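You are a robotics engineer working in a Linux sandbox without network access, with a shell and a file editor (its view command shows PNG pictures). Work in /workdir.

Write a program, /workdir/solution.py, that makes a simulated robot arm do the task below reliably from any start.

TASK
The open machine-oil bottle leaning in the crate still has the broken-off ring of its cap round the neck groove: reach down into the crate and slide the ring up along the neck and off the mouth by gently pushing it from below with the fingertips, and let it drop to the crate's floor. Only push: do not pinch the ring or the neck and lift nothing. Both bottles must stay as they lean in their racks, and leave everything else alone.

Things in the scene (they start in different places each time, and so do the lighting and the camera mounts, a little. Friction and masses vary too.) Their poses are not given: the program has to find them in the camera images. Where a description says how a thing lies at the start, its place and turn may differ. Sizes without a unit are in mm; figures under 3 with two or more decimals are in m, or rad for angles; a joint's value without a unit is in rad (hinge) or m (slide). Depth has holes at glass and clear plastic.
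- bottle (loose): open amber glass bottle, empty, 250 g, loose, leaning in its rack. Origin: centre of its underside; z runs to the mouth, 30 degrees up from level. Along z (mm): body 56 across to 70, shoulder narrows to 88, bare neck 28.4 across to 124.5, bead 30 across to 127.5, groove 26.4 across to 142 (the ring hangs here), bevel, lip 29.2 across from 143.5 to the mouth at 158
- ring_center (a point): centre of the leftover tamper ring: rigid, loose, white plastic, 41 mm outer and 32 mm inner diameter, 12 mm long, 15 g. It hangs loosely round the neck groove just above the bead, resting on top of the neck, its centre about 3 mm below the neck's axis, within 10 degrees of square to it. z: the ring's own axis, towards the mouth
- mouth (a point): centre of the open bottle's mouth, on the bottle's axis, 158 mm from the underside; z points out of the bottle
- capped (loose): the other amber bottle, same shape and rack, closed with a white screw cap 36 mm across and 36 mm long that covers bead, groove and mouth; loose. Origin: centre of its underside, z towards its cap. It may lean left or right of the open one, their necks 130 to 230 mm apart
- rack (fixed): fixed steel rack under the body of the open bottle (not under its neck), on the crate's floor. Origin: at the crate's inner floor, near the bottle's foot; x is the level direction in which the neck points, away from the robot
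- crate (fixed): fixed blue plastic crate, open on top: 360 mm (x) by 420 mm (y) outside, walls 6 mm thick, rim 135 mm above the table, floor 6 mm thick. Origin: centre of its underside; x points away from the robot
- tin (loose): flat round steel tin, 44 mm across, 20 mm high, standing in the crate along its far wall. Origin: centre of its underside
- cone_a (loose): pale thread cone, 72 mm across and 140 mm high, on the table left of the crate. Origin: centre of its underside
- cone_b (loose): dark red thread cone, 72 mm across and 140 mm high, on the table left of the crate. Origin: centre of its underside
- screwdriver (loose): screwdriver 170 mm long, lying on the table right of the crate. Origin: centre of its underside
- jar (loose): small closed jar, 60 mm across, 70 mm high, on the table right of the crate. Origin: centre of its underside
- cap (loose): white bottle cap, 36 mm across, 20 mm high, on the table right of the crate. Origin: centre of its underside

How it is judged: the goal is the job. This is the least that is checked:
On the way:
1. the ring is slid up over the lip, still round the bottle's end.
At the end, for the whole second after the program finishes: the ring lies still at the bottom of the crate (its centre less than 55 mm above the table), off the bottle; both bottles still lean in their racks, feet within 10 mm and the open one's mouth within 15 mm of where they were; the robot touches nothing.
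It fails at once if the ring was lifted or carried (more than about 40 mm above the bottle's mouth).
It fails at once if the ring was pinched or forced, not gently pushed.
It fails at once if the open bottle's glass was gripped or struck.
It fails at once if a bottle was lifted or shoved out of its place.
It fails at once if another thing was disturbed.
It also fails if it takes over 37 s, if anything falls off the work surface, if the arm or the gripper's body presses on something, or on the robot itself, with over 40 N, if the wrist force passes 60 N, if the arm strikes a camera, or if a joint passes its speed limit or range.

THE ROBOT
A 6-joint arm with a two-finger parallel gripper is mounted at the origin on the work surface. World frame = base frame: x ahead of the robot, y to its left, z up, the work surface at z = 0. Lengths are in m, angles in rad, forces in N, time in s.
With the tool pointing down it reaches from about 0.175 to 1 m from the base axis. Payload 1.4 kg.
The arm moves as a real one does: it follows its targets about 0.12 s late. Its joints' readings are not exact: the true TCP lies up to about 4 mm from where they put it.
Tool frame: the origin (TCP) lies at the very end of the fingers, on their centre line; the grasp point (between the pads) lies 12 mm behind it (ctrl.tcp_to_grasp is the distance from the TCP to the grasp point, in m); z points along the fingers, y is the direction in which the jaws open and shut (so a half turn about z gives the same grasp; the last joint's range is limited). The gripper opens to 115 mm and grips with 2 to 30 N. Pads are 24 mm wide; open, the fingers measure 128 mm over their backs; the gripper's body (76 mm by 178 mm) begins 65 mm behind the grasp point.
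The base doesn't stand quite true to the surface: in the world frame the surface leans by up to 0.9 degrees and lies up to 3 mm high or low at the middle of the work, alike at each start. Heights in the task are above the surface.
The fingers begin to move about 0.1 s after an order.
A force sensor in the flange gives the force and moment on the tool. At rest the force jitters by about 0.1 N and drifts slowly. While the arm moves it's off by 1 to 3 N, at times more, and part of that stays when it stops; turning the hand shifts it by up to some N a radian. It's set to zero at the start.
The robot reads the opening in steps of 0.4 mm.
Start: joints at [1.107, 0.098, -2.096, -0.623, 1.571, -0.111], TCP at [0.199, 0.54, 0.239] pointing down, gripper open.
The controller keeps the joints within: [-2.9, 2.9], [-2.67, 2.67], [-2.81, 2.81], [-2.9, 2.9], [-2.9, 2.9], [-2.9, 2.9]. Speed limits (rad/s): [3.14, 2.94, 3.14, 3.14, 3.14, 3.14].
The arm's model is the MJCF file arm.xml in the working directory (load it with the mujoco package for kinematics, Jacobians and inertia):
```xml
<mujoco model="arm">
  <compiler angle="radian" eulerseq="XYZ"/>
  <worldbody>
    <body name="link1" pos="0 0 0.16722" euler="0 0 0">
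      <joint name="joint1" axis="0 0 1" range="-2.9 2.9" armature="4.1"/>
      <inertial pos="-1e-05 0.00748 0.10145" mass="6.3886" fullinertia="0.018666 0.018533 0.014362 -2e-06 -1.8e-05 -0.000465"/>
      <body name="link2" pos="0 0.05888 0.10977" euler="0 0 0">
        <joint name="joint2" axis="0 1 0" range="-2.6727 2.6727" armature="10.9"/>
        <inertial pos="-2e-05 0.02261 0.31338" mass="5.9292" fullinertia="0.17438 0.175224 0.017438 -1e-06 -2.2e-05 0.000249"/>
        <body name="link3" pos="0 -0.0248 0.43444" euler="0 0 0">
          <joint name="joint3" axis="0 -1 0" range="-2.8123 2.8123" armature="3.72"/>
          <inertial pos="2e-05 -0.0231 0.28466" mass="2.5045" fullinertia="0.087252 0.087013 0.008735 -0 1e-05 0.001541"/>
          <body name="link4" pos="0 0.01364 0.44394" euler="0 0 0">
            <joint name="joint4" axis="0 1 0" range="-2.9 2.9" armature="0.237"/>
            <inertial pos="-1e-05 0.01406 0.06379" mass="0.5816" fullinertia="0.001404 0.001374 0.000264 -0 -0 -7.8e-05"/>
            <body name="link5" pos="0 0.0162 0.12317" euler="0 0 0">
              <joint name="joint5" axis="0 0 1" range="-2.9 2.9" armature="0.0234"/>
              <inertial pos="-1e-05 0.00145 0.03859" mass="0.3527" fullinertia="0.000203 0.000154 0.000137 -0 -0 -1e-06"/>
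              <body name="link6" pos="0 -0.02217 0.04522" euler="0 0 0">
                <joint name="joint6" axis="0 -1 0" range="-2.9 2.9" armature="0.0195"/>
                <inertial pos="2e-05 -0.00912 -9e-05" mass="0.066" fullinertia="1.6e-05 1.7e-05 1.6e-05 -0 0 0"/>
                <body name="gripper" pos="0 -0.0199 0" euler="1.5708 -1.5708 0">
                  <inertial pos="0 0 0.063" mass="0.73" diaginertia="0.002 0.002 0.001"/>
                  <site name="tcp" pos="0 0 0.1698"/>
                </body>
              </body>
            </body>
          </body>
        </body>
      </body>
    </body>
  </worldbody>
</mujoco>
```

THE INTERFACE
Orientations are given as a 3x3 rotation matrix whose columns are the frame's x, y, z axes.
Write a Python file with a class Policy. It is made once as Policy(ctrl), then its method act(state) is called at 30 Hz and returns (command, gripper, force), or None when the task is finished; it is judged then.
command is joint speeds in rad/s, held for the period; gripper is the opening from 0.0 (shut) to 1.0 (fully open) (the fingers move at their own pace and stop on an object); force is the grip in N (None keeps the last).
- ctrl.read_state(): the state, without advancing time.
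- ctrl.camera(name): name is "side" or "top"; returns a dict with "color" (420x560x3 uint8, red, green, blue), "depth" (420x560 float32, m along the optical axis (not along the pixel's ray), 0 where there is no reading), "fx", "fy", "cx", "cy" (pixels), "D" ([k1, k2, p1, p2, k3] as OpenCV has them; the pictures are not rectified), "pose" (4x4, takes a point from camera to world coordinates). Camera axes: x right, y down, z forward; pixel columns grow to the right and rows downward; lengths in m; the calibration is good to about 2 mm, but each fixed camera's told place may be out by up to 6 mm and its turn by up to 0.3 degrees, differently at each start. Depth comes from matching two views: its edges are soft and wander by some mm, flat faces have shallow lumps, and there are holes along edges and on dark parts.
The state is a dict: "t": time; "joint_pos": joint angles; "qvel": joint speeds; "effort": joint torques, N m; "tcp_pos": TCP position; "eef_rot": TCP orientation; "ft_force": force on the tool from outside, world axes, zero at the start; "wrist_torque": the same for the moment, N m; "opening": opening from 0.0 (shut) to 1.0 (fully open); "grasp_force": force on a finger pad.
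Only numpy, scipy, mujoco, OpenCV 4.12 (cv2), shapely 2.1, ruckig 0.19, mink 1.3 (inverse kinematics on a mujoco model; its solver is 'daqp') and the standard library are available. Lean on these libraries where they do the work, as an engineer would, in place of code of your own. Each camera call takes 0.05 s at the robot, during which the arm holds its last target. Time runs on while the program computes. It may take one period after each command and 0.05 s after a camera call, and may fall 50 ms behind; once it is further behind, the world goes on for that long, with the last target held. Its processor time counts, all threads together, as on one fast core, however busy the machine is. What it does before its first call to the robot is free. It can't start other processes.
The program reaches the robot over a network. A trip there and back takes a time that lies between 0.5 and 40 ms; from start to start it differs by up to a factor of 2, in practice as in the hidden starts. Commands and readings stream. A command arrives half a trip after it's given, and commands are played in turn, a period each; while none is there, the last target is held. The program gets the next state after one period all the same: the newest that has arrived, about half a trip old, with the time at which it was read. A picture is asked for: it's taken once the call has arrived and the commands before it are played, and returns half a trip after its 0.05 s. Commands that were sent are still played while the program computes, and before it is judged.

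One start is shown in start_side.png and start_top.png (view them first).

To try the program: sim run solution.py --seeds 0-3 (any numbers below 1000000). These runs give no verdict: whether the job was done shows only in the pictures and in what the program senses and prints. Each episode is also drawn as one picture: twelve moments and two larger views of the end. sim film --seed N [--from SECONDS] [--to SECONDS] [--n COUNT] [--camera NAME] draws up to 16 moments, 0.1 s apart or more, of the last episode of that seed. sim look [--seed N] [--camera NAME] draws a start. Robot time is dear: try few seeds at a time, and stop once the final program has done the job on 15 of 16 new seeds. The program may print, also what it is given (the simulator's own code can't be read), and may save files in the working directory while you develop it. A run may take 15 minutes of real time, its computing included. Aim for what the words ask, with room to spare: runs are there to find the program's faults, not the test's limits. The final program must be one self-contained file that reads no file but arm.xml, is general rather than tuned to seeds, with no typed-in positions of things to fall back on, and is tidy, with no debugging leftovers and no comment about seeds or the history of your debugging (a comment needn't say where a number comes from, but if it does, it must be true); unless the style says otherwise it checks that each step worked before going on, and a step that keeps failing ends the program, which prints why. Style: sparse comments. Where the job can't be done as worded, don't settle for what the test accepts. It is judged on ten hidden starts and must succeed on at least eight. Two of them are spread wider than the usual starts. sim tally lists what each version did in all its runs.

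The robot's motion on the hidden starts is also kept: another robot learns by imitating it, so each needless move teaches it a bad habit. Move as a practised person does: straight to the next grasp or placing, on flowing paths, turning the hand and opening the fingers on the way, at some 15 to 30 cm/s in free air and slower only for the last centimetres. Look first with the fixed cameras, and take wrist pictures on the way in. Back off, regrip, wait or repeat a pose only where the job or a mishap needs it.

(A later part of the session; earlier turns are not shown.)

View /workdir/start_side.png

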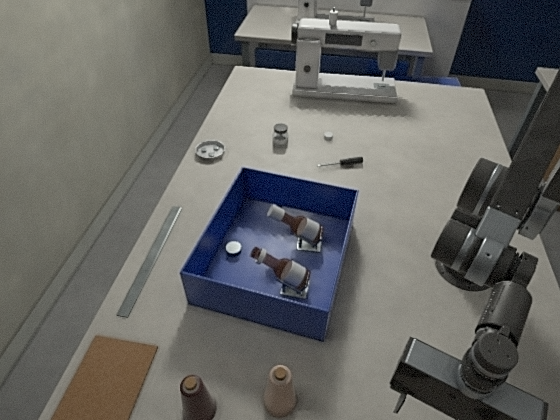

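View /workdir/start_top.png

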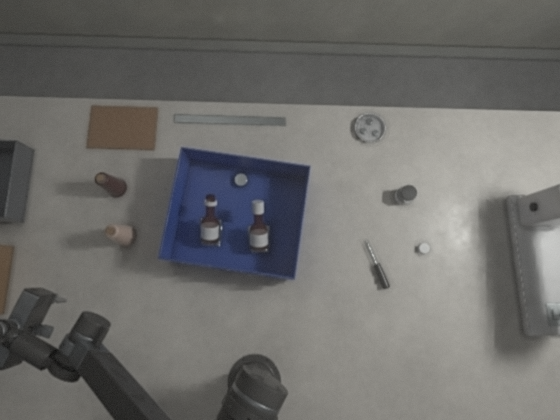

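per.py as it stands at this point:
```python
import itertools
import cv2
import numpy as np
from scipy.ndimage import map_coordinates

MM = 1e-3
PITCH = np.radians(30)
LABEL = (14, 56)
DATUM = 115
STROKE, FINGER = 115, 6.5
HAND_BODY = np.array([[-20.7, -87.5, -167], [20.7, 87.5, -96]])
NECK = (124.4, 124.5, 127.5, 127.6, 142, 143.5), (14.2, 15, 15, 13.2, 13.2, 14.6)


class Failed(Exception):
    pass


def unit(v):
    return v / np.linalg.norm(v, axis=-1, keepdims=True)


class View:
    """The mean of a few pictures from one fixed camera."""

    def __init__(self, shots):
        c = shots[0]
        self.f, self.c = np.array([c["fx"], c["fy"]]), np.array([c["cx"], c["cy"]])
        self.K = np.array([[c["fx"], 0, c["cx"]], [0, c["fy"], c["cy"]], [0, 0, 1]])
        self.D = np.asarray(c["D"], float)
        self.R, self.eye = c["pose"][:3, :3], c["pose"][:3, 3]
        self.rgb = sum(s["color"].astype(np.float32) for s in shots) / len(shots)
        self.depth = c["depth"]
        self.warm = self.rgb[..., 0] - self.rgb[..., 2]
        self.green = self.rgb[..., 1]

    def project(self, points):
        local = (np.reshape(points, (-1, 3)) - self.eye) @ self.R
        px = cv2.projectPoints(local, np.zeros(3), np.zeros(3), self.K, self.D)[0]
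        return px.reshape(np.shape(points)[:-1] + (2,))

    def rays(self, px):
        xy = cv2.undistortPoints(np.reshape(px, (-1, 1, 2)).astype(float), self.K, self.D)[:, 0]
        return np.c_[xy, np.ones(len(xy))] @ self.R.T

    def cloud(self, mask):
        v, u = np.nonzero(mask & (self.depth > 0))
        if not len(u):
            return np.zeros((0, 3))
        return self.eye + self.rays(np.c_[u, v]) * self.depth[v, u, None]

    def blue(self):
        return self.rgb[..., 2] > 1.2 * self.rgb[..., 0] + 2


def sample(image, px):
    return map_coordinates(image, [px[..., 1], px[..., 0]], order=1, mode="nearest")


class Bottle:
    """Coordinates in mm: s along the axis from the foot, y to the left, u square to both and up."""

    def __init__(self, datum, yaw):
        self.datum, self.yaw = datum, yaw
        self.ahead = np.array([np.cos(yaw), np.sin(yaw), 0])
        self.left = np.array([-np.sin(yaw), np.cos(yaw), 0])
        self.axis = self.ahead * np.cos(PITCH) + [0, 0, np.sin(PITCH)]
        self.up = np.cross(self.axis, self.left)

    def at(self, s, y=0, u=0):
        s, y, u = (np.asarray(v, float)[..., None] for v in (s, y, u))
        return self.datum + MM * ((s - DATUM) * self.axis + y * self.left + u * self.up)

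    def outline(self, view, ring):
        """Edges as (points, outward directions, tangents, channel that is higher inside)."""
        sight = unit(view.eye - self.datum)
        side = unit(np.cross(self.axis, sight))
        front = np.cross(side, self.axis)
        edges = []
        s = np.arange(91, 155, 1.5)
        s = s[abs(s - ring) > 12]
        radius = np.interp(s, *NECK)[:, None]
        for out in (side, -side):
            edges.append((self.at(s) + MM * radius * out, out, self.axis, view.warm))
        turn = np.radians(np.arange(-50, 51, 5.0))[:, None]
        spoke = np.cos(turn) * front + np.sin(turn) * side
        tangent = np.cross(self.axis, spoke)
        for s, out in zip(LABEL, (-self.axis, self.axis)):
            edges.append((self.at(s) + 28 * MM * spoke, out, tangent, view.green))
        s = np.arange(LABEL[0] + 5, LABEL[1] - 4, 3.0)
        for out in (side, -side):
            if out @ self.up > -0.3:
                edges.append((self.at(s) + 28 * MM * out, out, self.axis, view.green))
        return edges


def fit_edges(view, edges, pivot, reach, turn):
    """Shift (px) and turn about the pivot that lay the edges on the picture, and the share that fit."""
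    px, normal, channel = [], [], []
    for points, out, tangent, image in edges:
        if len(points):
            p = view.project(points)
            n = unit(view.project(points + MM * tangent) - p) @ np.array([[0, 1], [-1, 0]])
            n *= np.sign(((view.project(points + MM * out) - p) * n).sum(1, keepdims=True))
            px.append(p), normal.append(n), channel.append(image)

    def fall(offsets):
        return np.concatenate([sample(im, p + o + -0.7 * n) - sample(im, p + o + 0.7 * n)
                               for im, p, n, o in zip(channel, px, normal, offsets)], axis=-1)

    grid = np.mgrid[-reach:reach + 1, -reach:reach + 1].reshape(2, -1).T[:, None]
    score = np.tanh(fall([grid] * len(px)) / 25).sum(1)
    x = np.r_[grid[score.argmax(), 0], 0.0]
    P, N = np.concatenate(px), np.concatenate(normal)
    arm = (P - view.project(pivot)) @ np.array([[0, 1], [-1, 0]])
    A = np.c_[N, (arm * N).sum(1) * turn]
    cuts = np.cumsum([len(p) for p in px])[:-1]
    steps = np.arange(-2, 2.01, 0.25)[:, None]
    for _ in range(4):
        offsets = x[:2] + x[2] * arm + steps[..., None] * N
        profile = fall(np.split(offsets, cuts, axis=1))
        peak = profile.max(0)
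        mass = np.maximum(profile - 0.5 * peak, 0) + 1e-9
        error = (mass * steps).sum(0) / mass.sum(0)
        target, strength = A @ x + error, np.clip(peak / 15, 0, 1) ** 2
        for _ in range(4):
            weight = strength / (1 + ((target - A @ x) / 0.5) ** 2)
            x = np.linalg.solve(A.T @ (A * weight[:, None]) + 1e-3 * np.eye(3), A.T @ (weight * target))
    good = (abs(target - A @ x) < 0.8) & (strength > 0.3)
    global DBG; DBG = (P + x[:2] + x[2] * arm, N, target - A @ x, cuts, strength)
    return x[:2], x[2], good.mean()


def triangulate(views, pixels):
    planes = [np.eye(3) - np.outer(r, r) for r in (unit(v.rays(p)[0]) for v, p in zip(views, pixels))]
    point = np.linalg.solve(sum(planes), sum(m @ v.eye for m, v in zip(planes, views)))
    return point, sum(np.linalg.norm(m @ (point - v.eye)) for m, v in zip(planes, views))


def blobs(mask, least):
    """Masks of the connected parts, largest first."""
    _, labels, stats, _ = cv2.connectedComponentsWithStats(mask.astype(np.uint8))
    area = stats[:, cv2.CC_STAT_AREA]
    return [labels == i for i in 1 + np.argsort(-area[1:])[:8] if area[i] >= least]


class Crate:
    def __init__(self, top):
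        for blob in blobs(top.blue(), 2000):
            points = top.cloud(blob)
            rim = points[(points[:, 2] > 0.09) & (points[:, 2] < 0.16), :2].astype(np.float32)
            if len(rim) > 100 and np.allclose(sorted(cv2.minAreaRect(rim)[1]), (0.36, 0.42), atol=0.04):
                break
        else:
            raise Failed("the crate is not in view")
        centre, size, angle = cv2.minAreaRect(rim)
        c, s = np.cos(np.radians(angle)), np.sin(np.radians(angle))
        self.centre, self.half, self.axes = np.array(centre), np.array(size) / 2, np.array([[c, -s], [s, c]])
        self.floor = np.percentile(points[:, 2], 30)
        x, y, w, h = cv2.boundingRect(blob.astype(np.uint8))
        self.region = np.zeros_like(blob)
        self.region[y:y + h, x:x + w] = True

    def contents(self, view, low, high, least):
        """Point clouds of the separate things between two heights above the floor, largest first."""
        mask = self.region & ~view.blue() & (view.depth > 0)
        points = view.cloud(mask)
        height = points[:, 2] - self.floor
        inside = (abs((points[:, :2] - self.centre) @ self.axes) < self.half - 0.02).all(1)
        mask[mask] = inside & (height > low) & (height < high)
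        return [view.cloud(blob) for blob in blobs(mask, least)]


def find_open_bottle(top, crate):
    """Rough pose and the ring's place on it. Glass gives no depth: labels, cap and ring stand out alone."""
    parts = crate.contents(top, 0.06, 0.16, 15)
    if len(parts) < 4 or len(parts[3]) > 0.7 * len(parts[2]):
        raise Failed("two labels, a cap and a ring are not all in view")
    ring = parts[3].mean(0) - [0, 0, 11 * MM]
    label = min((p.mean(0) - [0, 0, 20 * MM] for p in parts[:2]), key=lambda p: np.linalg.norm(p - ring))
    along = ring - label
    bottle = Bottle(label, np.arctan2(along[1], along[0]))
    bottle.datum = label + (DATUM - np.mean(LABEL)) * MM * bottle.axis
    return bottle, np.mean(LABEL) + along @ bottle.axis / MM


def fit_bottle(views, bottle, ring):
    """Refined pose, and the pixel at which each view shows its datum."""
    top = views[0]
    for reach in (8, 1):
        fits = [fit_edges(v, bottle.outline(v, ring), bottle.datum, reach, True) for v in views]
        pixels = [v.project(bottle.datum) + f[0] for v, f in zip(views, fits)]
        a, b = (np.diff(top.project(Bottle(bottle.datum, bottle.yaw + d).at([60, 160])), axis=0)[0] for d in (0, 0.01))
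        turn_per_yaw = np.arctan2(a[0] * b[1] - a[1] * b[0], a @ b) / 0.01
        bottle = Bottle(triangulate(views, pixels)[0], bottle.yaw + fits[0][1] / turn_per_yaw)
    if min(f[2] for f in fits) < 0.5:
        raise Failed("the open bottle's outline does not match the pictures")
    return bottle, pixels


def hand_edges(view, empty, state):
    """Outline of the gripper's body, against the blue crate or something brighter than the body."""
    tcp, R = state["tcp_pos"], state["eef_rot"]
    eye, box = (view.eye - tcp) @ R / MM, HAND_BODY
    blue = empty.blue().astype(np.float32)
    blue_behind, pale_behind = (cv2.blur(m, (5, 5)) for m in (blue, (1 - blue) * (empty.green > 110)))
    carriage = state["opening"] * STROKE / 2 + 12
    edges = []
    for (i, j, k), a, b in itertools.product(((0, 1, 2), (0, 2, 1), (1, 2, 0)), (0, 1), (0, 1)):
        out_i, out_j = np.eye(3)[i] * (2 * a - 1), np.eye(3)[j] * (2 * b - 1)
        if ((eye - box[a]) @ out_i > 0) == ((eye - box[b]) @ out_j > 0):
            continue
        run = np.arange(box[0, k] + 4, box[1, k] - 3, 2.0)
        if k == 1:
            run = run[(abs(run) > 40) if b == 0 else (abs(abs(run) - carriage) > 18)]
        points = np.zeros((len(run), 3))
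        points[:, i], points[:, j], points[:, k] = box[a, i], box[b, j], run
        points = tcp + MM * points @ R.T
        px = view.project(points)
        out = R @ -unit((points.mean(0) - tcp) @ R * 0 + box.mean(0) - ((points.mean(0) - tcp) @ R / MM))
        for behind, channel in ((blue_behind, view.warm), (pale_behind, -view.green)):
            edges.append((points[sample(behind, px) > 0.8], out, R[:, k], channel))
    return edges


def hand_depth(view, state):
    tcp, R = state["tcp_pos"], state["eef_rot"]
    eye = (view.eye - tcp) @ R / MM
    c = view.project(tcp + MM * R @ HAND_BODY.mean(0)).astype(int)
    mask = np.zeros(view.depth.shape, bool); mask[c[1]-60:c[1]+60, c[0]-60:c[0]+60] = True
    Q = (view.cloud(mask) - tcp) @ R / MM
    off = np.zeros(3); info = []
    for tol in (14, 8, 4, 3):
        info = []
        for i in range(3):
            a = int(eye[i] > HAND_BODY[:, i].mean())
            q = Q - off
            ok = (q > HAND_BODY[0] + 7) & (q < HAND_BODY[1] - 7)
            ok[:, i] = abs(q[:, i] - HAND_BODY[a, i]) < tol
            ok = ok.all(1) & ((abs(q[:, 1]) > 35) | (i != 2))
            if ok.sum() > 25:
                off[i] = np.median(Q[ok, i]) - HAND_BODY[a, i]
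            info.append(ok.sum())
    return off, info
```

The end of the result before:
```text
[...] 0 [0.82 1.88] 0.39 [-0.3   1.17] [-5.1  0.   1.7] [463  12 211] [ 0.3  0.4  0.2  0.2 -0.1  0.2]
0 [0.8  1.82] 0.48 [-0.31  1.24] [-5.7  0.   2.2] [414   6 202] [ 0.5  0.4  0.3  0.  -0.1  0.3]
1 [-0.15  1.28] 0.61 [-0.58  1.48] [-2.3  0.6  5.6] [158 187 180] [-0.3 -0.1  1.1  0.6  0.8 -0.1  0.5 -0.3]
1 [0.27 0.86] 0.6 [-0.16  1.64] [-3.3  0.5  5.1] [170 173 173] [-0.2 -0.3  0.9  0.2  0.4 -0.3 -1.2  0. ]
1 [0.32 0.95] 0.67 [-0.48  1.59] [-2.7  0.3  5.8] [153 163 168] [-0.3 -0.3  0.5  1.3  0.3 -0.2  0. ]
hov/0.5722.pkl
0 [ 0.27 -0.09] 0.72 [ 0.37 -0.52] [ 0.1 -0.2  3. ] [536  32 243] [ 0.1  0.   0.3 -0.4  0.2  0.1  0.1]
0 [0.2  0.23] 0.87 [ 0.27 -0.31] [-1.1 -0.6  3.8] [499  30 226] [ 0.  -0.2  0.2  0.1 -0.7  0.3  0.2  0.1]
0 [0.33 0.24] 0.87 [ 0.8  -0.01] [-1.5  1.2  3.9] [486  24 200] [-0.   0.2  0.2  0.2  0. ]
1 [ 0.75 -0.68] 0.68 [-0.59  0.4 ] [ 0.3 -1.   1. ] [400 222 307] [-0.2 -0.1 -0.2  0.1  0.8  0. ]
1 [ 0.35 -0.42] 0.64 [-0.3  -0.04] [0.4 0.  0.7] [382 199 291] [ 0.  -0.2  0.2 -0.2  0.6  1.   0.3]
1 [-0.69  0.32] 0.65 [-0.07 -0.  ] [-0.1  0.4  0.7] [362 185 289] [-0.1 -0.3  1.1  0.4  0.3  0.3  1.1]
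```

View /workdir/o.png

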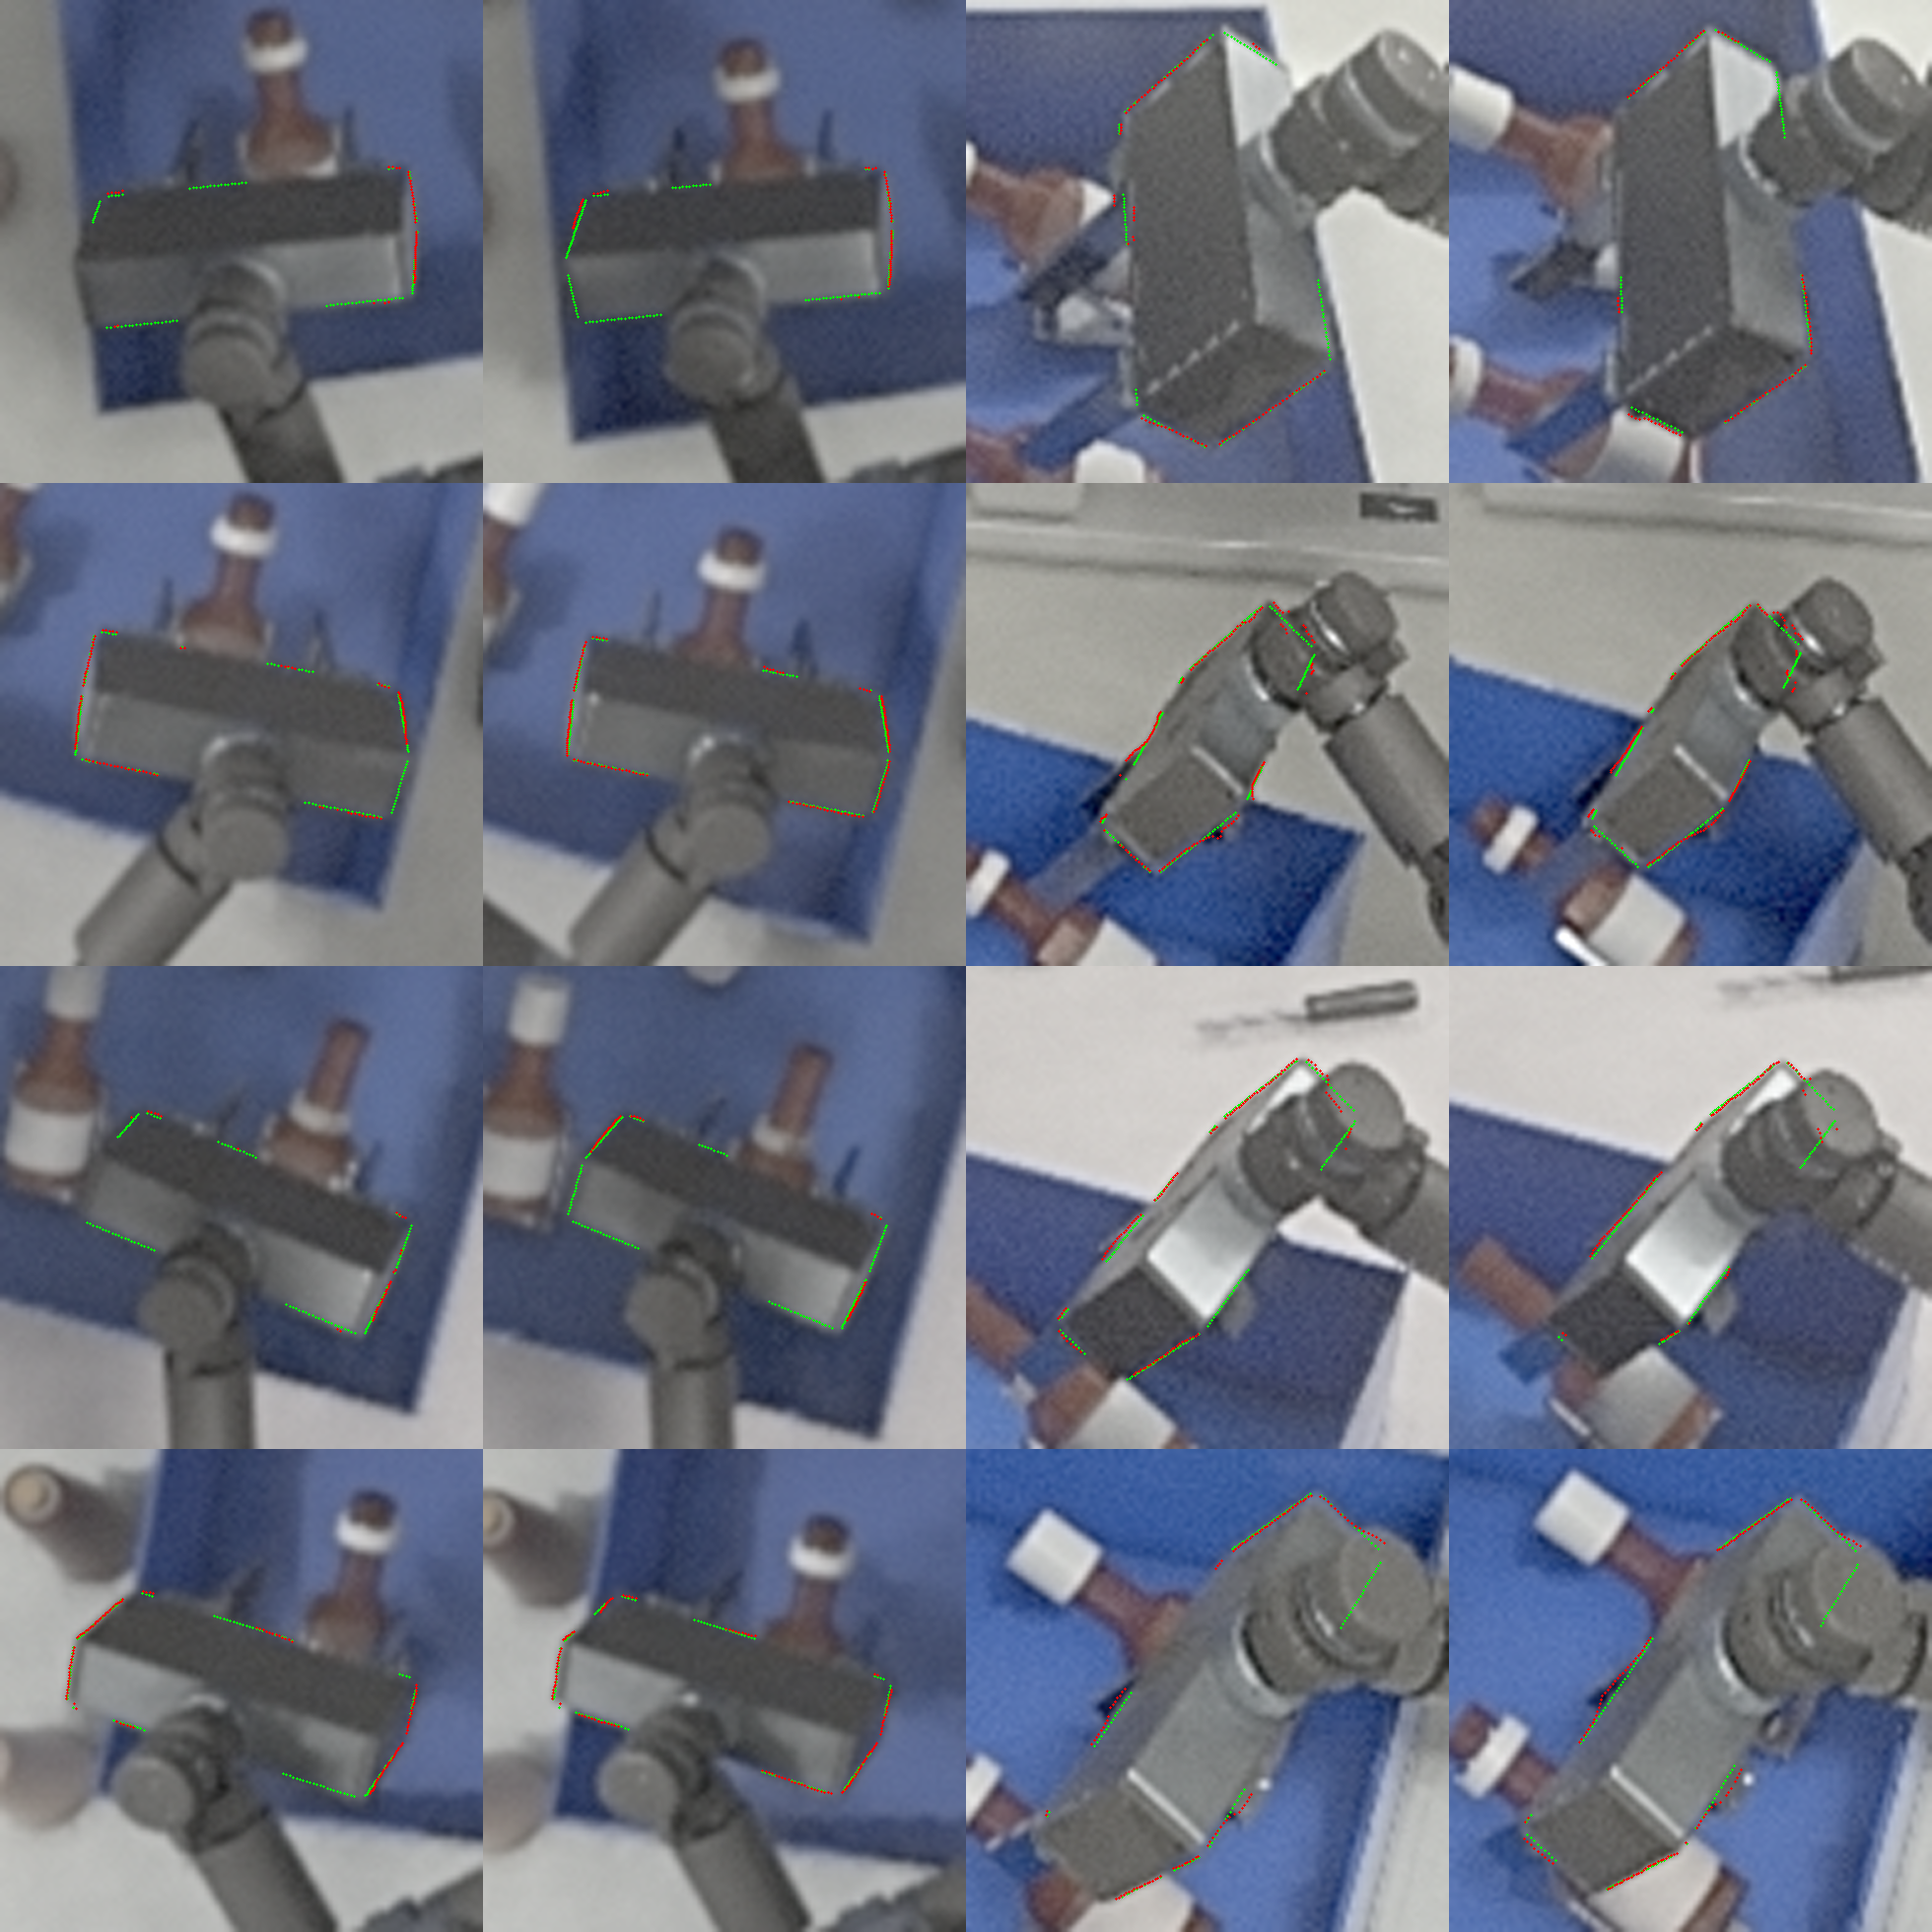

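```bash
cd /workdir; cat > solution.py <<'E'
"""Push the leftover tamper ring off the neck of the open bottle.

The fingers straddle the neck behind the ring without touching the glass. That takes more
precision than the cameras' told poses give, so the gripper's body is located in the same
cameras just above the neck, and the bottle is placed relative to it.
"""
import itertools

import cv2
import mink
import mujoco
import numpy as np
from scipy.interpolate import BPoly
from scipy.ndimage import map_coordinates, uniform_filter1d
from scipy.spatial.transform import Rotation

DT = 1 / 30
MM = 1e-3
QUARTER_TURN = np.array([[0, 1], [-1, 0]])

# Bottle, in mm along its axis.
PITCH = np.radians(30)
LABEL = (14, 56)
DATUM = 115
MOUTH = 158
NECK_PROFILE = (124.4, 124.5, 127.5, 127.6, 142, 143.5), (14.2, 15, 15, 13.2, 13.2, 14.6)

# Gripper, in mm in the tool frame.
STROKE = 115
HALF_PAD = 12
HAND_BODY = np.array([[-21.3, -88.2, -167.3], [21.3, 88.2, -95.5]])

TILT = np.radians(35)
WIDE_GAP = 80
PUSH_GAP = 35
GRIP_FORCE = 10


class Failed(Exception):
    pass


def unit(v):
    return v / np.linalg.norm(v, axis=-1, keepdims=True)


def sample(image, px):
    return map_coordinates(image, [px[..., 1], px[..., 0]], order=1, mode="nearest")


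def blobs(mask, least):
    """Masks of the connected parts, largest first."""
    _, labels, stats, _ = cv2.connectedComponentsWithStats(mask.astype(np.uint8))
    area = stats[:, cv2.CC_STAT_AREA]
    return [labels == i for i in 1 + np.argsort(-area[1:])[:8] if area[i] >= least]


class View:
    """One picture from a fixed camera."""

    def __init__(self, shot):
        self.K = np.array([[shot["fx"], 0, shot["cx"]], [0, shot["fy"], shot["cy"]], [0, 0, 1]])
        self.D = np.asarray(shot["D"], float)
        self.R, self.eye = shot["pose"][:3, :3], shot["pose"][:3, 3]
        self.depth = shot["depth"]
        red, self.green, blue = cv2.split(shot["color"].astype(np.float32))
        self.warm = red - blue
        self.blue = blue > 1.2 * red + 2

    def project(self, points):
        local = (np.reshape(points, (-1, 3)) - self.eye) @ self.R
        px = cv2.projectPoints(local, np.zeros(3), np.zeros(3), self.K, self.D)[0]
        return px.reshape(np.shape(points)[:-1] + (2,))

    def rays(self, px):
        xy = cv2.undistortPoints(np.reshape(px, (-1, 1, 2)).astype(float), self.K, self.D)[:, 0]
        return np.c_[xy, np.ones(len(xy))] @ self.R.T

    def cloud(self, mask):
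        v, u = np.nonzero(mask & (self.depth > 0))
        if not len(u):
            return np.zeros((0, 3))
        return self.eye + self.rays(np.c_[u, v]) * self.depth[v, u, None]

    def covering(self, points):
        mask = np.zeros(self.depth.shape, np.uint8)
        cv2.fillConvexPoly(mask, cv2.convexHull(self.project(points).astype(np.int32)), 1)
        return mask > 0


def triangulate(views, pixels):
    """The point nearest to the pixels' rays, and how far the rays miss each other."""
    across = [np.eye(3) - np.outer(r, r) for r in (unit(v.rays(p)[0]) for v, p in zip(views, pixels))]
    point = np.linalg.solve(sum(across), sum(m @ v.eye for m, v in zip(across, views)))
    return point, sum(np.linalg.norm(m @ (point - v.eye)) for m, v in zip(across, views))


def fit_edges(view, edges, reach, pivot=None):
    """Lay model edges on a picture: shift (px), turn about the pivot, and the share of points that fit.

    An edge is (points, outward direction, tangent, channel that is higher on the inside).
    """
    px, normals, channels = [], [], []
    for points, out, tangent, channel in edges:
        if len(points):
            p = view.project(points)
            n = unit(view.project(points + MM * tangent) - p) @ QUARTER_TURN
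            px.append(p)
            normals.append(n * np.sign(((view.project(points + MM * out) - p) * n).sum(1, keepdims=True)))
            channels.append(channel)
    if not px:
        return np.zeros(2), 0.0, 0.0

    def fall(offsets):
        return np.hstack([sample(c, p + o - 0.7 * n) - sample(c, p + o + 0.7 * n)
                          for c, p, n, o in zip(channels, px, normals, offsets)])

    grid = np.mgrid[-reach:reach + 1, -reach:reach + 1].reshape(2, -1).T[:, None]
    x = np.r_[grid[np.tanh(fall([grid] * len(px)) / 15).sum(1).argmax(), 0], 0.0]
    P, N = np.vstack(px), np.vstack(normals)
    lever = np.zeros_like(P) if pivot is None else (P - view.project(pivot)) @ QUARTER_TURN
    A = np.c_[N, (lever * N).sum(1)]
    cuts = np.cumsum([len(p) for p in px])[:-1]
    steps = np.arange(-2, 2.01, 0.25)[:, None]
    for _ in range(4):
        profile = fall(np.split(x[:2] + x[2] * lever + steps[..., None] * N, cuts, axis=1))
        peak = profile.max(0)
        mass = np.maximum(profile - 0.5 * peak, 0) + 1e-9
        found = A @ x + (mass * steps).sum(0) / mass.sum(0)
        strength = np.clip(peak / 8, 0, 1) ** 2
        for _ in range(4):
            weight = strength / (1 + ((found - A @ x) / 0.5) ** 2)
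            x = np.linalg.solve(A.T @ (A * weight[:, None]) + 1e-3 * np.eye(3), A.T @ (weight * found))
    return x[:2], x[2], np.mean((abs(found - A @ x) < 0.8) & (strength > 0.3))


class Crate:
    def __init__(self, top):
        for blob in blobs(top.blue, 2000):
            points = top.cloud(blob)
            rim = points[(points[:, 2] > 0.09) & (points[:, 2] < 0.16), :2].astype(np.float32)
            if len(rim) > 100 and np.allclose(sorted(cv2.minAreaRect(rim)[1]), (0.36, 0.42), atol=0.04):
                break
        else:
            raise Failed("the crate is not in view")
        centre, size, angle = cv2.minAreaRect(rim)
        corners = cv2.boxPoints((centre, (size[0] - 0.02, size[1] - 0.02), angle)).astype(float)
        self.floor = np.percentile(points[:, 2], 30)
        self.corners = np.c_[corners, np.full(4, self.floor)]

    def contents(self, view, low, high, least):
        """Point clouds of the separate things between two heights above the floor, largest first."""
        mask = view.covering(np.r_[self.corners, self.corners + [0, 0, high]]) & ~view.blue & (view.depth > 0)
        points = view.cloud(mask) - self.corners[0]
        sides = self.corners[[1, 3]] - self.corners[0]
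        across = points @ sides.T / (sides ** 2).sum(1)
        mask[mask] = (abs(across - 0.5) < 0.48).all(1) & (points[:, 2] > low) & (points[:, 2] < high)
        return [view.cloud(blob) for blob in blobs(mask, least)]


class Bottle:
    """Coordinates in mm: s along the axis from the foot, u square to it and upward."""

    def __init__(self, datum, yaw):
        self.datum, self.yaw = datum, yaw
        self.axis, self.left, self.up = Rotation.from_euler("ZY", [yaw, -PITCH]).as_matrix().T

    def at(self, s, u=0):
        return self.datum + MM * ((np.asarray(s)[..., None] - DATUM) * self.axis + u * self.up)

    def hand(self, s, u, tilt, gap):
        """Hand pose that puts the fingertips' leading corners at (s, u)."""
        lead = self.axis * np.cos(tilt - PITCH) + self.up * np.sin(tilt - PITCH)
        return np.r_[self.at(s, u) - HALF_PAD * MM * lead, self.yaw, tilt, gap]

    def edges(self, view, ring):
        side = unit(np.cross(self.axis, view.eye - self.datum))
        neck = np.arange(91, MOUTH - 3, 1.5)
        neck = neck[abs(neck - ring) > 12]
        radius = np.interp(neck, *NECK_PROFILE)[:, None]
        label = np.arange(LABEL[0] + 5, LABEL[1] - 4, 3.0)
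        edges = []
        for out in (side, -side):
            edges.append((self.at(neck) + MM * radius * out, out, self.axis, view.warm))
            if out @ self.up > -0.3:
                edges.append((self.at(label) + 28 * MM * out, out, self.axis, view.green))
        turn = np.radians(np.arange(-50, 51, 5.0))[:, None]
        spokes = np.cos(turn) * np.cross(side, self.axis) + np.sin(turn) * side
        for s, out in zip(LABEL, (-self.axis, self.axis)):
            edges.append((self.at(s) + 28 * MM * spokes, out, np.cross(self.axis, spokes), view.green))
        return edges


def find_open_bottle(top, crate):
    """Rough pose, and the ring's place along it. Glass gives no depth, so labels, cap and ring stand alone."""
    parts = crate.contents(top, 0.06, 0.16, 15)
    if len(parts) < 4 or len(parts[3]) > 0.7 * len(parts[2]):
        raise Failed("two labels, a cap and a ring are not all in view")
    ring = parts[3].mean(0) - [0, 0, 11 * MM]
    label = min((p.mean(0) - [0, 0, 20 * MM] for p in parts[:2]), key=lambda p: np.linalg.norm(p - ring))
    along = ring - label
    bottle = Bottle(label, np.arctan2(along[1], along[0]))
    bottle.datum = label + (DATUM - np.mean(LABEL)) * MM * bottle.axis
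    return bottle, np.mean(LABEL) + along @ bottle.axis / MM


def fit_bottle(views, bottle, ring):
    """Refined pose, and the pixel at which each view shows its datum."""
    for reach in (9, 1):
        fits = [fit_edges(v, bottle.edges(v, ring), reach, bottle.datum) for v in views]
        pixels = [v.project(bottle.datum) + fit[0] for v, fit in zip(views, fits)]
        a, b = (np.diff(views[0].project(Bottle(bottle.datum, bottle.yaw + d).at(LABEL)), axis=0)[0]
                for d in (0, 0.01))
        turn_per_yaw = np.arctan2(a @ QUARTER_TURN @ b, a @ b) / 0.01
        bottle = Bottle(triangulate(views, pixels)[0], bottle.yaw + fits[0][1] / turn_per_yaw)
    if min(fit[2] for fit in fits) < 0.5:
        raise Failed("the open bottle's outline does not match the pictures")
    return bottle, pixels


def hand_shift_by_outline(view, empty, state):
    """How far (px) the gripper's body shows from where the joints put it. The fingers mirror the crate."""
    tcp, R = state["tcp_pos"], state["eef_rot"]
    eye, box = (view.eye - tcp) @ R / MM, HAND_BODY
    blue_behind, pale_behind = (cv2.blur(m.astype(np.float32), (5, 5))
                                for m in (empty.blue, ~empty.blue & (empty.green > 100)))
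    backdrops = (blue_behind, view.warm), (pale_behind, -view.green)
    carriage = state["opening"] * STROKE / 2 + 12
    shift = np.zeros(2)
    for reach in (6, 1):
        edges = []
        for (i, j, k), a, b in itertools.product(((0, 1, 2), (0, 2, 1), (1, 2, 0)), (0, 1), (0, 1)):
            if ((eye[i] > box[a, i]) == a) == ((eye[j] > box[b, j]) == b):
                continue
            run = np.arange(box[0, k] + 4, box[1, k] - 3, 2.0)
            if k == 1:
                run = run[abs(abs(run) - carriage) > 18 if b else abs(run) > 40]
            local = np.zeros((len(run), 3))
            local[:, i], local[:, j], local[:, k] = box[a, i], box[b, j], run
            points = tcp + MM * local @ R.T
            out = R @ unit(local.mean(0) - box.mean(0))
            px = view.project(points) + shift
            edges += [(points[sample(behind, px) > 0.8], out, R[:, k], channel) for behind, channel in backdrops]
        shift, _, share = fit_edges(view, edges, 6)
    return shift if share > 0.4 else None


def hand_shift_by_depth(view, state):
    """The same, from the depth of the body's faces."""
    tcp, R = state["tcp_pos"], state["eef_rot"]
    eye, box = (view.eye - tcp) @ R / MM, HAND_BODY
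    corners = np.array(list(itertools.product(*(box + [[-15], [15]]).T)))
    local = (view.cloud(view.covering(tcp + MM * corners @ R.T)) - tcp) @ R / MM
    offset = np.zeros(3)
    for slack in (16, 10, 5, 3):
        seen = []
        for i in (1, 2, 0):
            face = box[int(eye[i] > box[:, i].mean()), i]
            moved = local - offset
            on = (moved > box[0] + 7) & (moved < box[1] - 7)
            on[:, i] = abs(moved[:, i] - face) < slack
            on = on.all(1) & ((abs(moved[:, 1]) > 35) | (i != 2))
            seen.append(on.sum() > 25)
            if seen[-1]:
                offset[i] = np.median(local[on, i]) - face
    centre = tcp + MM * R @ box.mean(0)
    return view.project(centre + MM * R @ offset) - view.project(centre), seen


def smooth(poses, span):
    """Round off a path's corners, start and stop over the given time."""
    n = 2 * int(span / DT / 4) + 1
    poses = np.pad(poses, ((n, n), (0, 0)), mode="edge")
    for _ in range(2):
        poses = uniform_filter1d(poses, n, axis=0, mode="nearest")
    return poses[1:]


def timed(poses, times):
    ticks = np.arange(0, times[-1] + DT, DT)
    return np.column_stack([np.interp(ticks, times, column) for column in np.transpose(poses)])


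def through(start, legs):
    """Path through (pose, speed) legs."""
    poses = np.array([start] + [pose for pose, _ in legs])
    spans = np.linalg.norm(np.diff(poses[:, :3], axis=0), axis=1) / [speed for _, speed in legs]
    return smooth(timed(poses, np.r_[0, np.cumsum(spans)]), 0.35)


def sweep(start, end):
    """Arc over the crate's rim and down into it, turning the hand on the way."""
    cruise = max(start[2], end[2] + 0.13)
    control = np.array([start[:3], np.r_[(start[:2] + end[:2]) / 2, cruise], np.r_[end[:2], cruise + 0.02], end[:3]])
    points = BPoly(control[:, None], [0, 1])(np.linspace(0, 1, 200))
    steps = np.linalg.norm(np.diff(points, axis=0), axis=1)
    done = np.r_[0, np.cumsum(steps)]
    speed = np.clip(0.04 + 3 * (done[-1] - done[1:]), 0, 0.28)
    blend = np.clip(done / (done[-1] - 0.06), 0, 1)[:, None]
    rest = start[3:] + blend ** 2 * (3 - 2 * blend) * (end[3:] - start[3:])
    return smooth(timed(np.c_[points, rest], np.r_[0, np.cumsum(steps / speed)]), 0.5)


class Arm:
    """Turns hand poses (x, y, z, yaw, tilt, finger gap in mm) into commands."""

    def __init__(self):
        model = mujoco.MjModel.from_xml_path("arm.xml")
        self.config = mink.Configuration(model)
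        self.task = mink.FrameTask("tcp", "site", position_cost=1.0, orientation_cost=0.3)
        self.limits = [mink.ConfigurationLimit(model)]
        self.pose = None

    def start_from(self, state):
        self.config.update(state["joint_pos"])
        x = state["eef_rot"][:, 0]
        self.pose = np.r_[state["tcp_pos"], np.arctan2(x[1], x[0]), np.arcsin(x[2]), state["opening"] * STROKE]

    def command(self, pose):
        before = self.config.q.copy()
        R = Rotation.from_euler("ZYX", [pose[3], -pose[4], np.pi]).as_matrix()
        self.task.set_target(mink.SE3.from_rotation_and_translation(mink.SO3.from_matrix(R), pose[:3]))
        for _ in range(2):
            speeds = mink.solve_ik(self.config, [self.task], DT, "daqp", damping=1e-8, limits=self.limits)
            self.config.integrate_inplace(speeds, DT)
        speeds = (self.config.q - before) / DT
        speeds /= max(1.0, abs(speeds).max() / 2.0)
        self.config.update(before + speeds * DT)
        self.pose = pose
        return speeds, pose[5] / STROKE, GRIP_FORCE


class Policy:
    def __init__(self, ctrl):
        self.ctrl = ctrl
        self.arm = Arm()
        self.state = None
        self.steps = self.job()

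    def act(self, state):
        self.state = state
        try:
            return next(self.steps, None)
        except Failed as reason:
            print("stopped:", reason)
            return None

    def look(self):
        return [View(self.ctrl.camera(name)) for name in ("top", "side")]

    def follow(self, path):
        for pose in path:
            yield self.arm.command(pose)

    def hold(self, seconds):
        yield from self.follow([self.arm.pose] * round(seconds / DT))
E
cat > dev2.py <<'E'
import pickle
class Policy(Policy):
    def touch(s,d,dist,v=.003):
        yield from s.hold(.4)
        F=[]
        for i in range(6): yield s.arm.command(s.arm.pose);F.append(s.state['ft_force'])
        F0=np.mean(F,0);p0=s.arm.pose.copy();L=[]
        for i in range(int(dist/v/DT)):
            yield s.arm.command(s.arm.pose+np.r_[d*v*DT,0,0,0]);f=-(s.state['ft_force']-F0)@d;L.append(f)
            if f>.7: break
        p=s.state['tcp_pos'];print('   f',np.round(L[-12:],2),np.round(max(L[:-6]+[0]),2))
        yield from s.follow(through(s.arm.pose,[(p0,.02)]))
        return p
    def job(s):
        np.set_printoptions(precision=2,suppress=True,linewidth=200)
        s.arm.start_from(s.state);raw=[]
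        cam=s.ctrl.camera
        def shot(n): c=cam(n);raw.append((s.ctrl.read_state(),c));return View(c)
        V=[shot('top'),shot('side')];cr=Crate(V[0]);b0,ring=find_open_bottle(V[0],cr);b,px=fit_bottle(V,b0,ring)
        b.datum[2]=(b.datum[2]+b0.datum[2]-.004)/2
        yield from s.follow(sweep(s.arm.pose,b.hand(118,28,TILT,WIDE_GAP)));yield from s.hold(.15)
        t=shot('top');a=hand_shift_by_outline(t,V[0],raw[-1][0]);sd=shot('side');c,seen=hand_shift_by_depth(sd,raw[-1][0])
        print(s.state['t'],ring,a,c,seen,hand_shift_by_outline(sd,V[1],raw[-1][0]),(raw[-2][0]['tcp_pos']-s.arm.pose[:3])*1e3,(raw[-1][0]['tcp_pos']-s.arm.pose[:3])*1e3)
        p,miss=triangulate(V,[px[0]-a,px[1]-c]);print('corr',(p-b.datum)*1e3,miss*1e3,p*1e3);b=Bottle(p,b.yaw)
        loc=lambda p:(p-b.datum)@np.c_[b.axis,b.left,b.up]*1e3+[DATUM,0,0]
        res=[]
        yield from s.follow(through(s.arm.pose,[(b.hand(118,20,PITCH,6),.01)]))
        p=yield from s.touch(-b.up,.012);print('top',loc(p),'expect u',np.sqrt(14.2**2-9));res.append(p)
        yield from s.follow(through(s.arm.pose,[(b.hand(118,24,TILT,50),.006),(b.hand(118,-9,TILT,PUSH_GAP),.04)]))
        for sg in (1,-1):
            p=yield from s.touch(sg*b.left,.008);print('side',loc(p),s.state['opening']*115);res.append(p)
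        L=[]
        path=through(s.arm.pose,[(b.hand(126,-9,TILT,PUSH_GAP),.025),(b.hand(144,-3,TILT,PUSH_GAP),.02),(b.hand(164,-2,TILT,PUSH_GAP),.025)])
        F0=s.state['ft_force']
        for pose in path:
            yield s.arm.command(pose);L.append(np.r_[loc(s.state['tcp_pos']),(s.state['ft_force']-F0)@np.c_[b.axis,b.left,b.up]])
        print(np.array(L)[::4].T)
        yield from s.follow(through(s.arm.pose,[(b.hand(160,60,TILT,PUSH_GAP),.1)]))
        for i in range(3): shot('top');shot('side');yield from s.hold(.3)
        pickle.dump((raw,res),open('tch/%.4f.pkl'%b.datum[0],'wb'));print(b.datum[0])
E
mkdir -p tch; cat solution.py dev2.py > d2.py; sim run d2.py --seeds 0,5,8,9
```

```text
seed 0: ran (18.49 s)
  peaks (forces smoothed over 0.04 s; joint_speed as a share of its limit): {'wrist_N': 9.2, 'joint_speed': 0.29}
  printed:
    4.175 133.30823985806302 [-0.76 -1.  ] [0.37 1.73] [np.True_, np.True_, np.True_] [0.94 1.72] [ 0.09 -0.23  1.08] [ 0.11 -0.24  1.03]
    corr [-0.97 -1.83  3.81] 1.0441316892062922 [ 501.61 -221.94  108.95]
       f [ 0.2  -0.04 -0.2  -0.12 -0.07 -0.2  -0.19 -0.16 -0.05 -0.05  0.45  0.87] 0.37
    top [106.17  -0.06  14.06] expect u 13.879481258317977
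       f [ 0.07 -0.11  0.13  0.25  0.49  0.71] 0
    side [109.25  -0.13  -8.99] 38.77028670721112
       f [-0.1   0.24 -0.29 -0.32 -0.1   0.29  0.29  0.63  0.74] 0.24
    side [109.27  -0.12  -8.96] 38.77028670721112
    [[109.26 109.25 109.32 109.96 112.54 115.71 118.48 121.26 123.77 126.28 128.81 131.42 134.23 137.8  141.31 144.5  147.73 150.68 152.05]
     [ -0.17  -0.16  -0.13  -0.03   0.12   0.07   0.03  -0.02  -0.02  -0.02  -0.02  -0.02  -0.02  -0.04  -0.08  -0.02   0.    -0.01   0.02]
     [ -8.97  -8.98  -9.44 -10.51 -10.43  -9.56  -8.53  -7.49  -6.71  -5.89  -5.05  -4.27  -3.93  -3.64  -3.47  -3.31  -3.19  -3.04  -2.89]
     [ -0.06   0.06  -1.89  -5.14  -6.54  -7.73  -7.39  -7.54  -7.08  -7.37  -7.82  -7.1   -8.24  -7.27  -6.98  -7.06  -7.56  -7.84  -8.03]
     [ -0.1   -0.24  -0.66  -1.77  -1.59  -1.33  -1.22  -0.69  -1.15  -1.41  -1.22  -0.74  -1.09  -1.34  -1.38  -1.6   -1.37  -1.52  -1.17]
     [ -0.05   0.06  -0.13  -2.11  -3.58  -4.42  -3.96  -3.14  -3.37  -3.07  -2.9   -2.85  -3.07  -2.99  -3.03  -3.05  -3.5   -3.67  -3.19]]
    0.5016069230698434
seed 5: ran (19.17 s)
  peaks (forces smoothed over 0.04 s; joint_speed as a share of its limit): {'wrist_N': 2.87, 'joint_speed': 0.29}
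  printed:
    3.0083 135.53436066974297 [0.23 0.17] [-0.08  0.32] [np.True_, np.True_, np.True_] [ 0.27 -0.61] [0.27 0.   1.04] [0.26 0.   0.94]
    corr [-0.08  0.37  4.75] 0.6986125581994594 [572.14 233.54 104.61]
       f [-0.09 -0.19 -0.04 -0.26 -0.47 -0.32 -0.41 -0.15 -0.29 -0.09 -0.12  0.74] 0.29
    top [106.15   0.05  14.84] expect u 13.879481258317977
       f [-0.01  0.29  0.4   0.55  0.34  0.12  0.26  0.1   0.03  0.36  0.55  1.  ] 0.55
    side [106.48   3.78  -9.69] 34.85768896611641
       f [-0.18  0.03 -0.18  0.09 -0.14 -0.24 -0.12 -0.09 -0.24 -0.14  0.61  0.93] 0.19
    side [106.16  -2.59  -9.92] 34.85768896611641
    [[106.79 106.64 106.88 109.06 112.92 116.06 118.64 121.21 123.77 126.29 128.82 131.43 134.46 137.8  141.14 144.45 147.76 150.84 152.25]
     [ -0.48  -0.18   0.12   0.39   0.31   0.13   0.02   0.03   0.04   0.03   0.03   0.03   0.04   0.05   0.03   0.02   0.02   0.05   0.07]
     [ -9.68  -9.64  -9.89 -10.37 -10.02  -9.3   -8.43  -7.56  -6.73  -5.91  -5.06  -4.28  -3.82  -3.68  -3.53  -3.35  -3.18  -2.97  -2.84]
     [  0.14   0.23  -0.03  -0.15   0.02   0.2   -0.47  -0.36  -0.41  -0.11  -0.08  -0.26  -0.14   0.01  -0.16  -0.55  -0.2   -0.34  -0.1 ]
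     [ -0.17  -0.41  -0.36  -0.48  -0.03  -0.07  -0.24   0.17   0.05  -0.18   0.13   0.07  -0.14   0.47   0.15  -0.22  -0.08  -0.02  -0.18]
     [ -0.26  -0.05   0.23  -0.1   -0.18   0.01  -0.21   0.31  -0.64  -0.25  -0.01   0.1    0.41   0.7    0.22   0.22  -0.37  -0.05  -0.14]]
    0.5721373310280026
seed 8: ran (20.48 s)
  peaks (forces smoothed over 0.04 s; joint_speed as a share of its limit): {'wrist_N': 1.56, 'joint_speed': 0.34}
  printed:
    2.9 132.67018891940728 [1.56 0.09] [ 1.89 -1.88] [np.True_, np.True_, np.True_] [ 1.82 -2.93] [ 0.38 -0.33  1.14] [ 0.39 -0.32  1.07]
    corr [2.1  5.23 3.07] 0.14981352508163925 [498.86 205.83 108.7 ]
       f [ 0.01  0.16  0.16  0.13 -0.06 -0.16 -0.15 -0.3  -0.09  0.16  0.08  0.79] 0.55
    top [106.14   0.02  12.41] expect u 13.879481258317977
       f [ 0.2   0.19  0.12  0.07  0.07 -0.21 -0.02  0.33  0.39  0.13  0.31  0.78] 0.44
    side [106.19   2.6   -9.93] 34.85768896611641
       f [0.19 0.57 0.28 0.15 0.41 0.63 0.63 0.52 0.69 0.63 0.44 1.03] 0.63
    side [106.17  -3.91  -9.94] 34.85768896611641
    [[105.99 105.95 106.36 109.45 113.37 116.22 118.65 121.22 123.78 126.3  128.83 131.43 134.46 137.85 141.16 144.44 147.76 150.88 152.32]
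     [ -0.28  -0.13  -0.01   0.5    0.5    0.25   0.08   0.02   0.01   0.     0.     0.     0.01   0.    -0.01  -0.01  -0.     0.01   0.02]
     [-10.01 -10.1  -10.59 -10.36  -9.79  -9.18  -8.39  -7.55  -6.72  -5.9   -5.05  -4.28  -3.83  -3.66  -3.52  -3.35  -3.17  -2.94  -2.78]
     [  0.16   0.19  -0.73  -0.38  -0.18   0.12  -0.42  -0.2   -0.14  -0.1    0.13  -0.36  -0.4   -0.15  -0.46  -0.26   0.07  -0.26  -0.32]
     [ -0.16  -0.59  -0.44  -0.66  -0.36   0.21   0.08  -0.03   0.12  -0.56  -0.37  -0.6   -0.69  -0.41   0.39  -0.05  -0.21  -0.35  -0.49]
     [ -0.19  -0.11  -0.65   0.83  -0.12  -0.18  -0.5    0.06  -0.26   0.09  -0.06  -0.11   0.25   0.01   0.19   0.25   0.01   0.01   0.24]]
    0.49886029093081136
seed 9: ran (20.31 s, 0.05 s of it while the program computed)
  peaks (forces smoothed over 0.04 s; joint_speed as a share of its limit): {'wrist_N': 1.94, 'joint_speed': 0.32}
  printed:
    3.225 136.1331907329311 [ 0.   -2.15] [-1.06  3.42] [np.True_, np.True_, np.True_] [-0.95  3.03] [ 0.3  -0.4   1.11] [ 0.32 -0.4   1.06]
    corr [-5.32 -1.51  9.67] 0.45407180334798936 [521.58 127.53 107.96]
       f [-0.    0.16  0.14  0.41 -0.23  0.17  0.26  0.03  0.1   0.17  0.51  1.15] 0.54
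    top [106.16  -0.01  12.76] expect u 13.879481258317977
       f [ 0.13 -0.21  0.04  0.11  0.18  0.28  0.28  0.26  0.02  0.01  0.47  0.78] 0.28
    side [106.34   1.41  -9.89] 34.85768896611641
       f [-0.16  0.15  0.13 -0.11 -0.02  0.06  0.05  0.06  0.11 -0.02  0.42  0.85] 0.37
    side [106.16  -5.09  -9.95] 34.85768896611641
    [[106.87 106.69 106.45 109.02 113.35 116.24 118.62 121.19 123.76 126.29 128.82 131.41 134.43 137.82 141.15 144.43 147.75 150.87 152.32]
     [ -0.31  -0.18   0.06   0.11  -0.03  -0.     0.02  -0.01  -0.02  -0.02  -0.01  -0.01  -0.01  -0.02  -0.03  -0.02  -0.02  -0.03  -0.04]
     [ -9.72  -9.69 -10.11 -10.45  -9.88  -9.19  -8.39  -7.56  -6.72  -5.89  -5.06  -4.28  -3.84  -3.67  -3.51  -3.34  -3.17  -2.94  -2.78]
     [ -0.02   0.04   0.04  -0.46  -0.07  -0.37  -0.57  -0.32  -0.86  -0.02  -0.45  -0.09  -0.5   -0.67  -0.53  -0.33  -0.57  -0.35  -0.3 ]
     [ -0.21  -0.2   -0.48   0.28   0.28   0.83   0.31   0.3    0.29   0.25   0.13   0.32   0.21   0.51   0.45   0.66  -0.22   0.42   0.13]
     [  0.4    0.32   0.69   1.07   0.28   0.16   0.88   0.1    0.73   0.94   1.11   0.73   0.88   0.9    1.3    1.62   0.44   0.55   0.74]]
    0.521583333311165
seed 0 drawn, picture: /workdir/pics/film_19_0.png
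seed 5 drawn, picture: /workdir/pics/film_19_5.png
seed 8 drawn, picture: /workdir/pics/film_19_8.png
seed 9 drawn, picture: /workdir/pics/film_19_9.png
4 run
```

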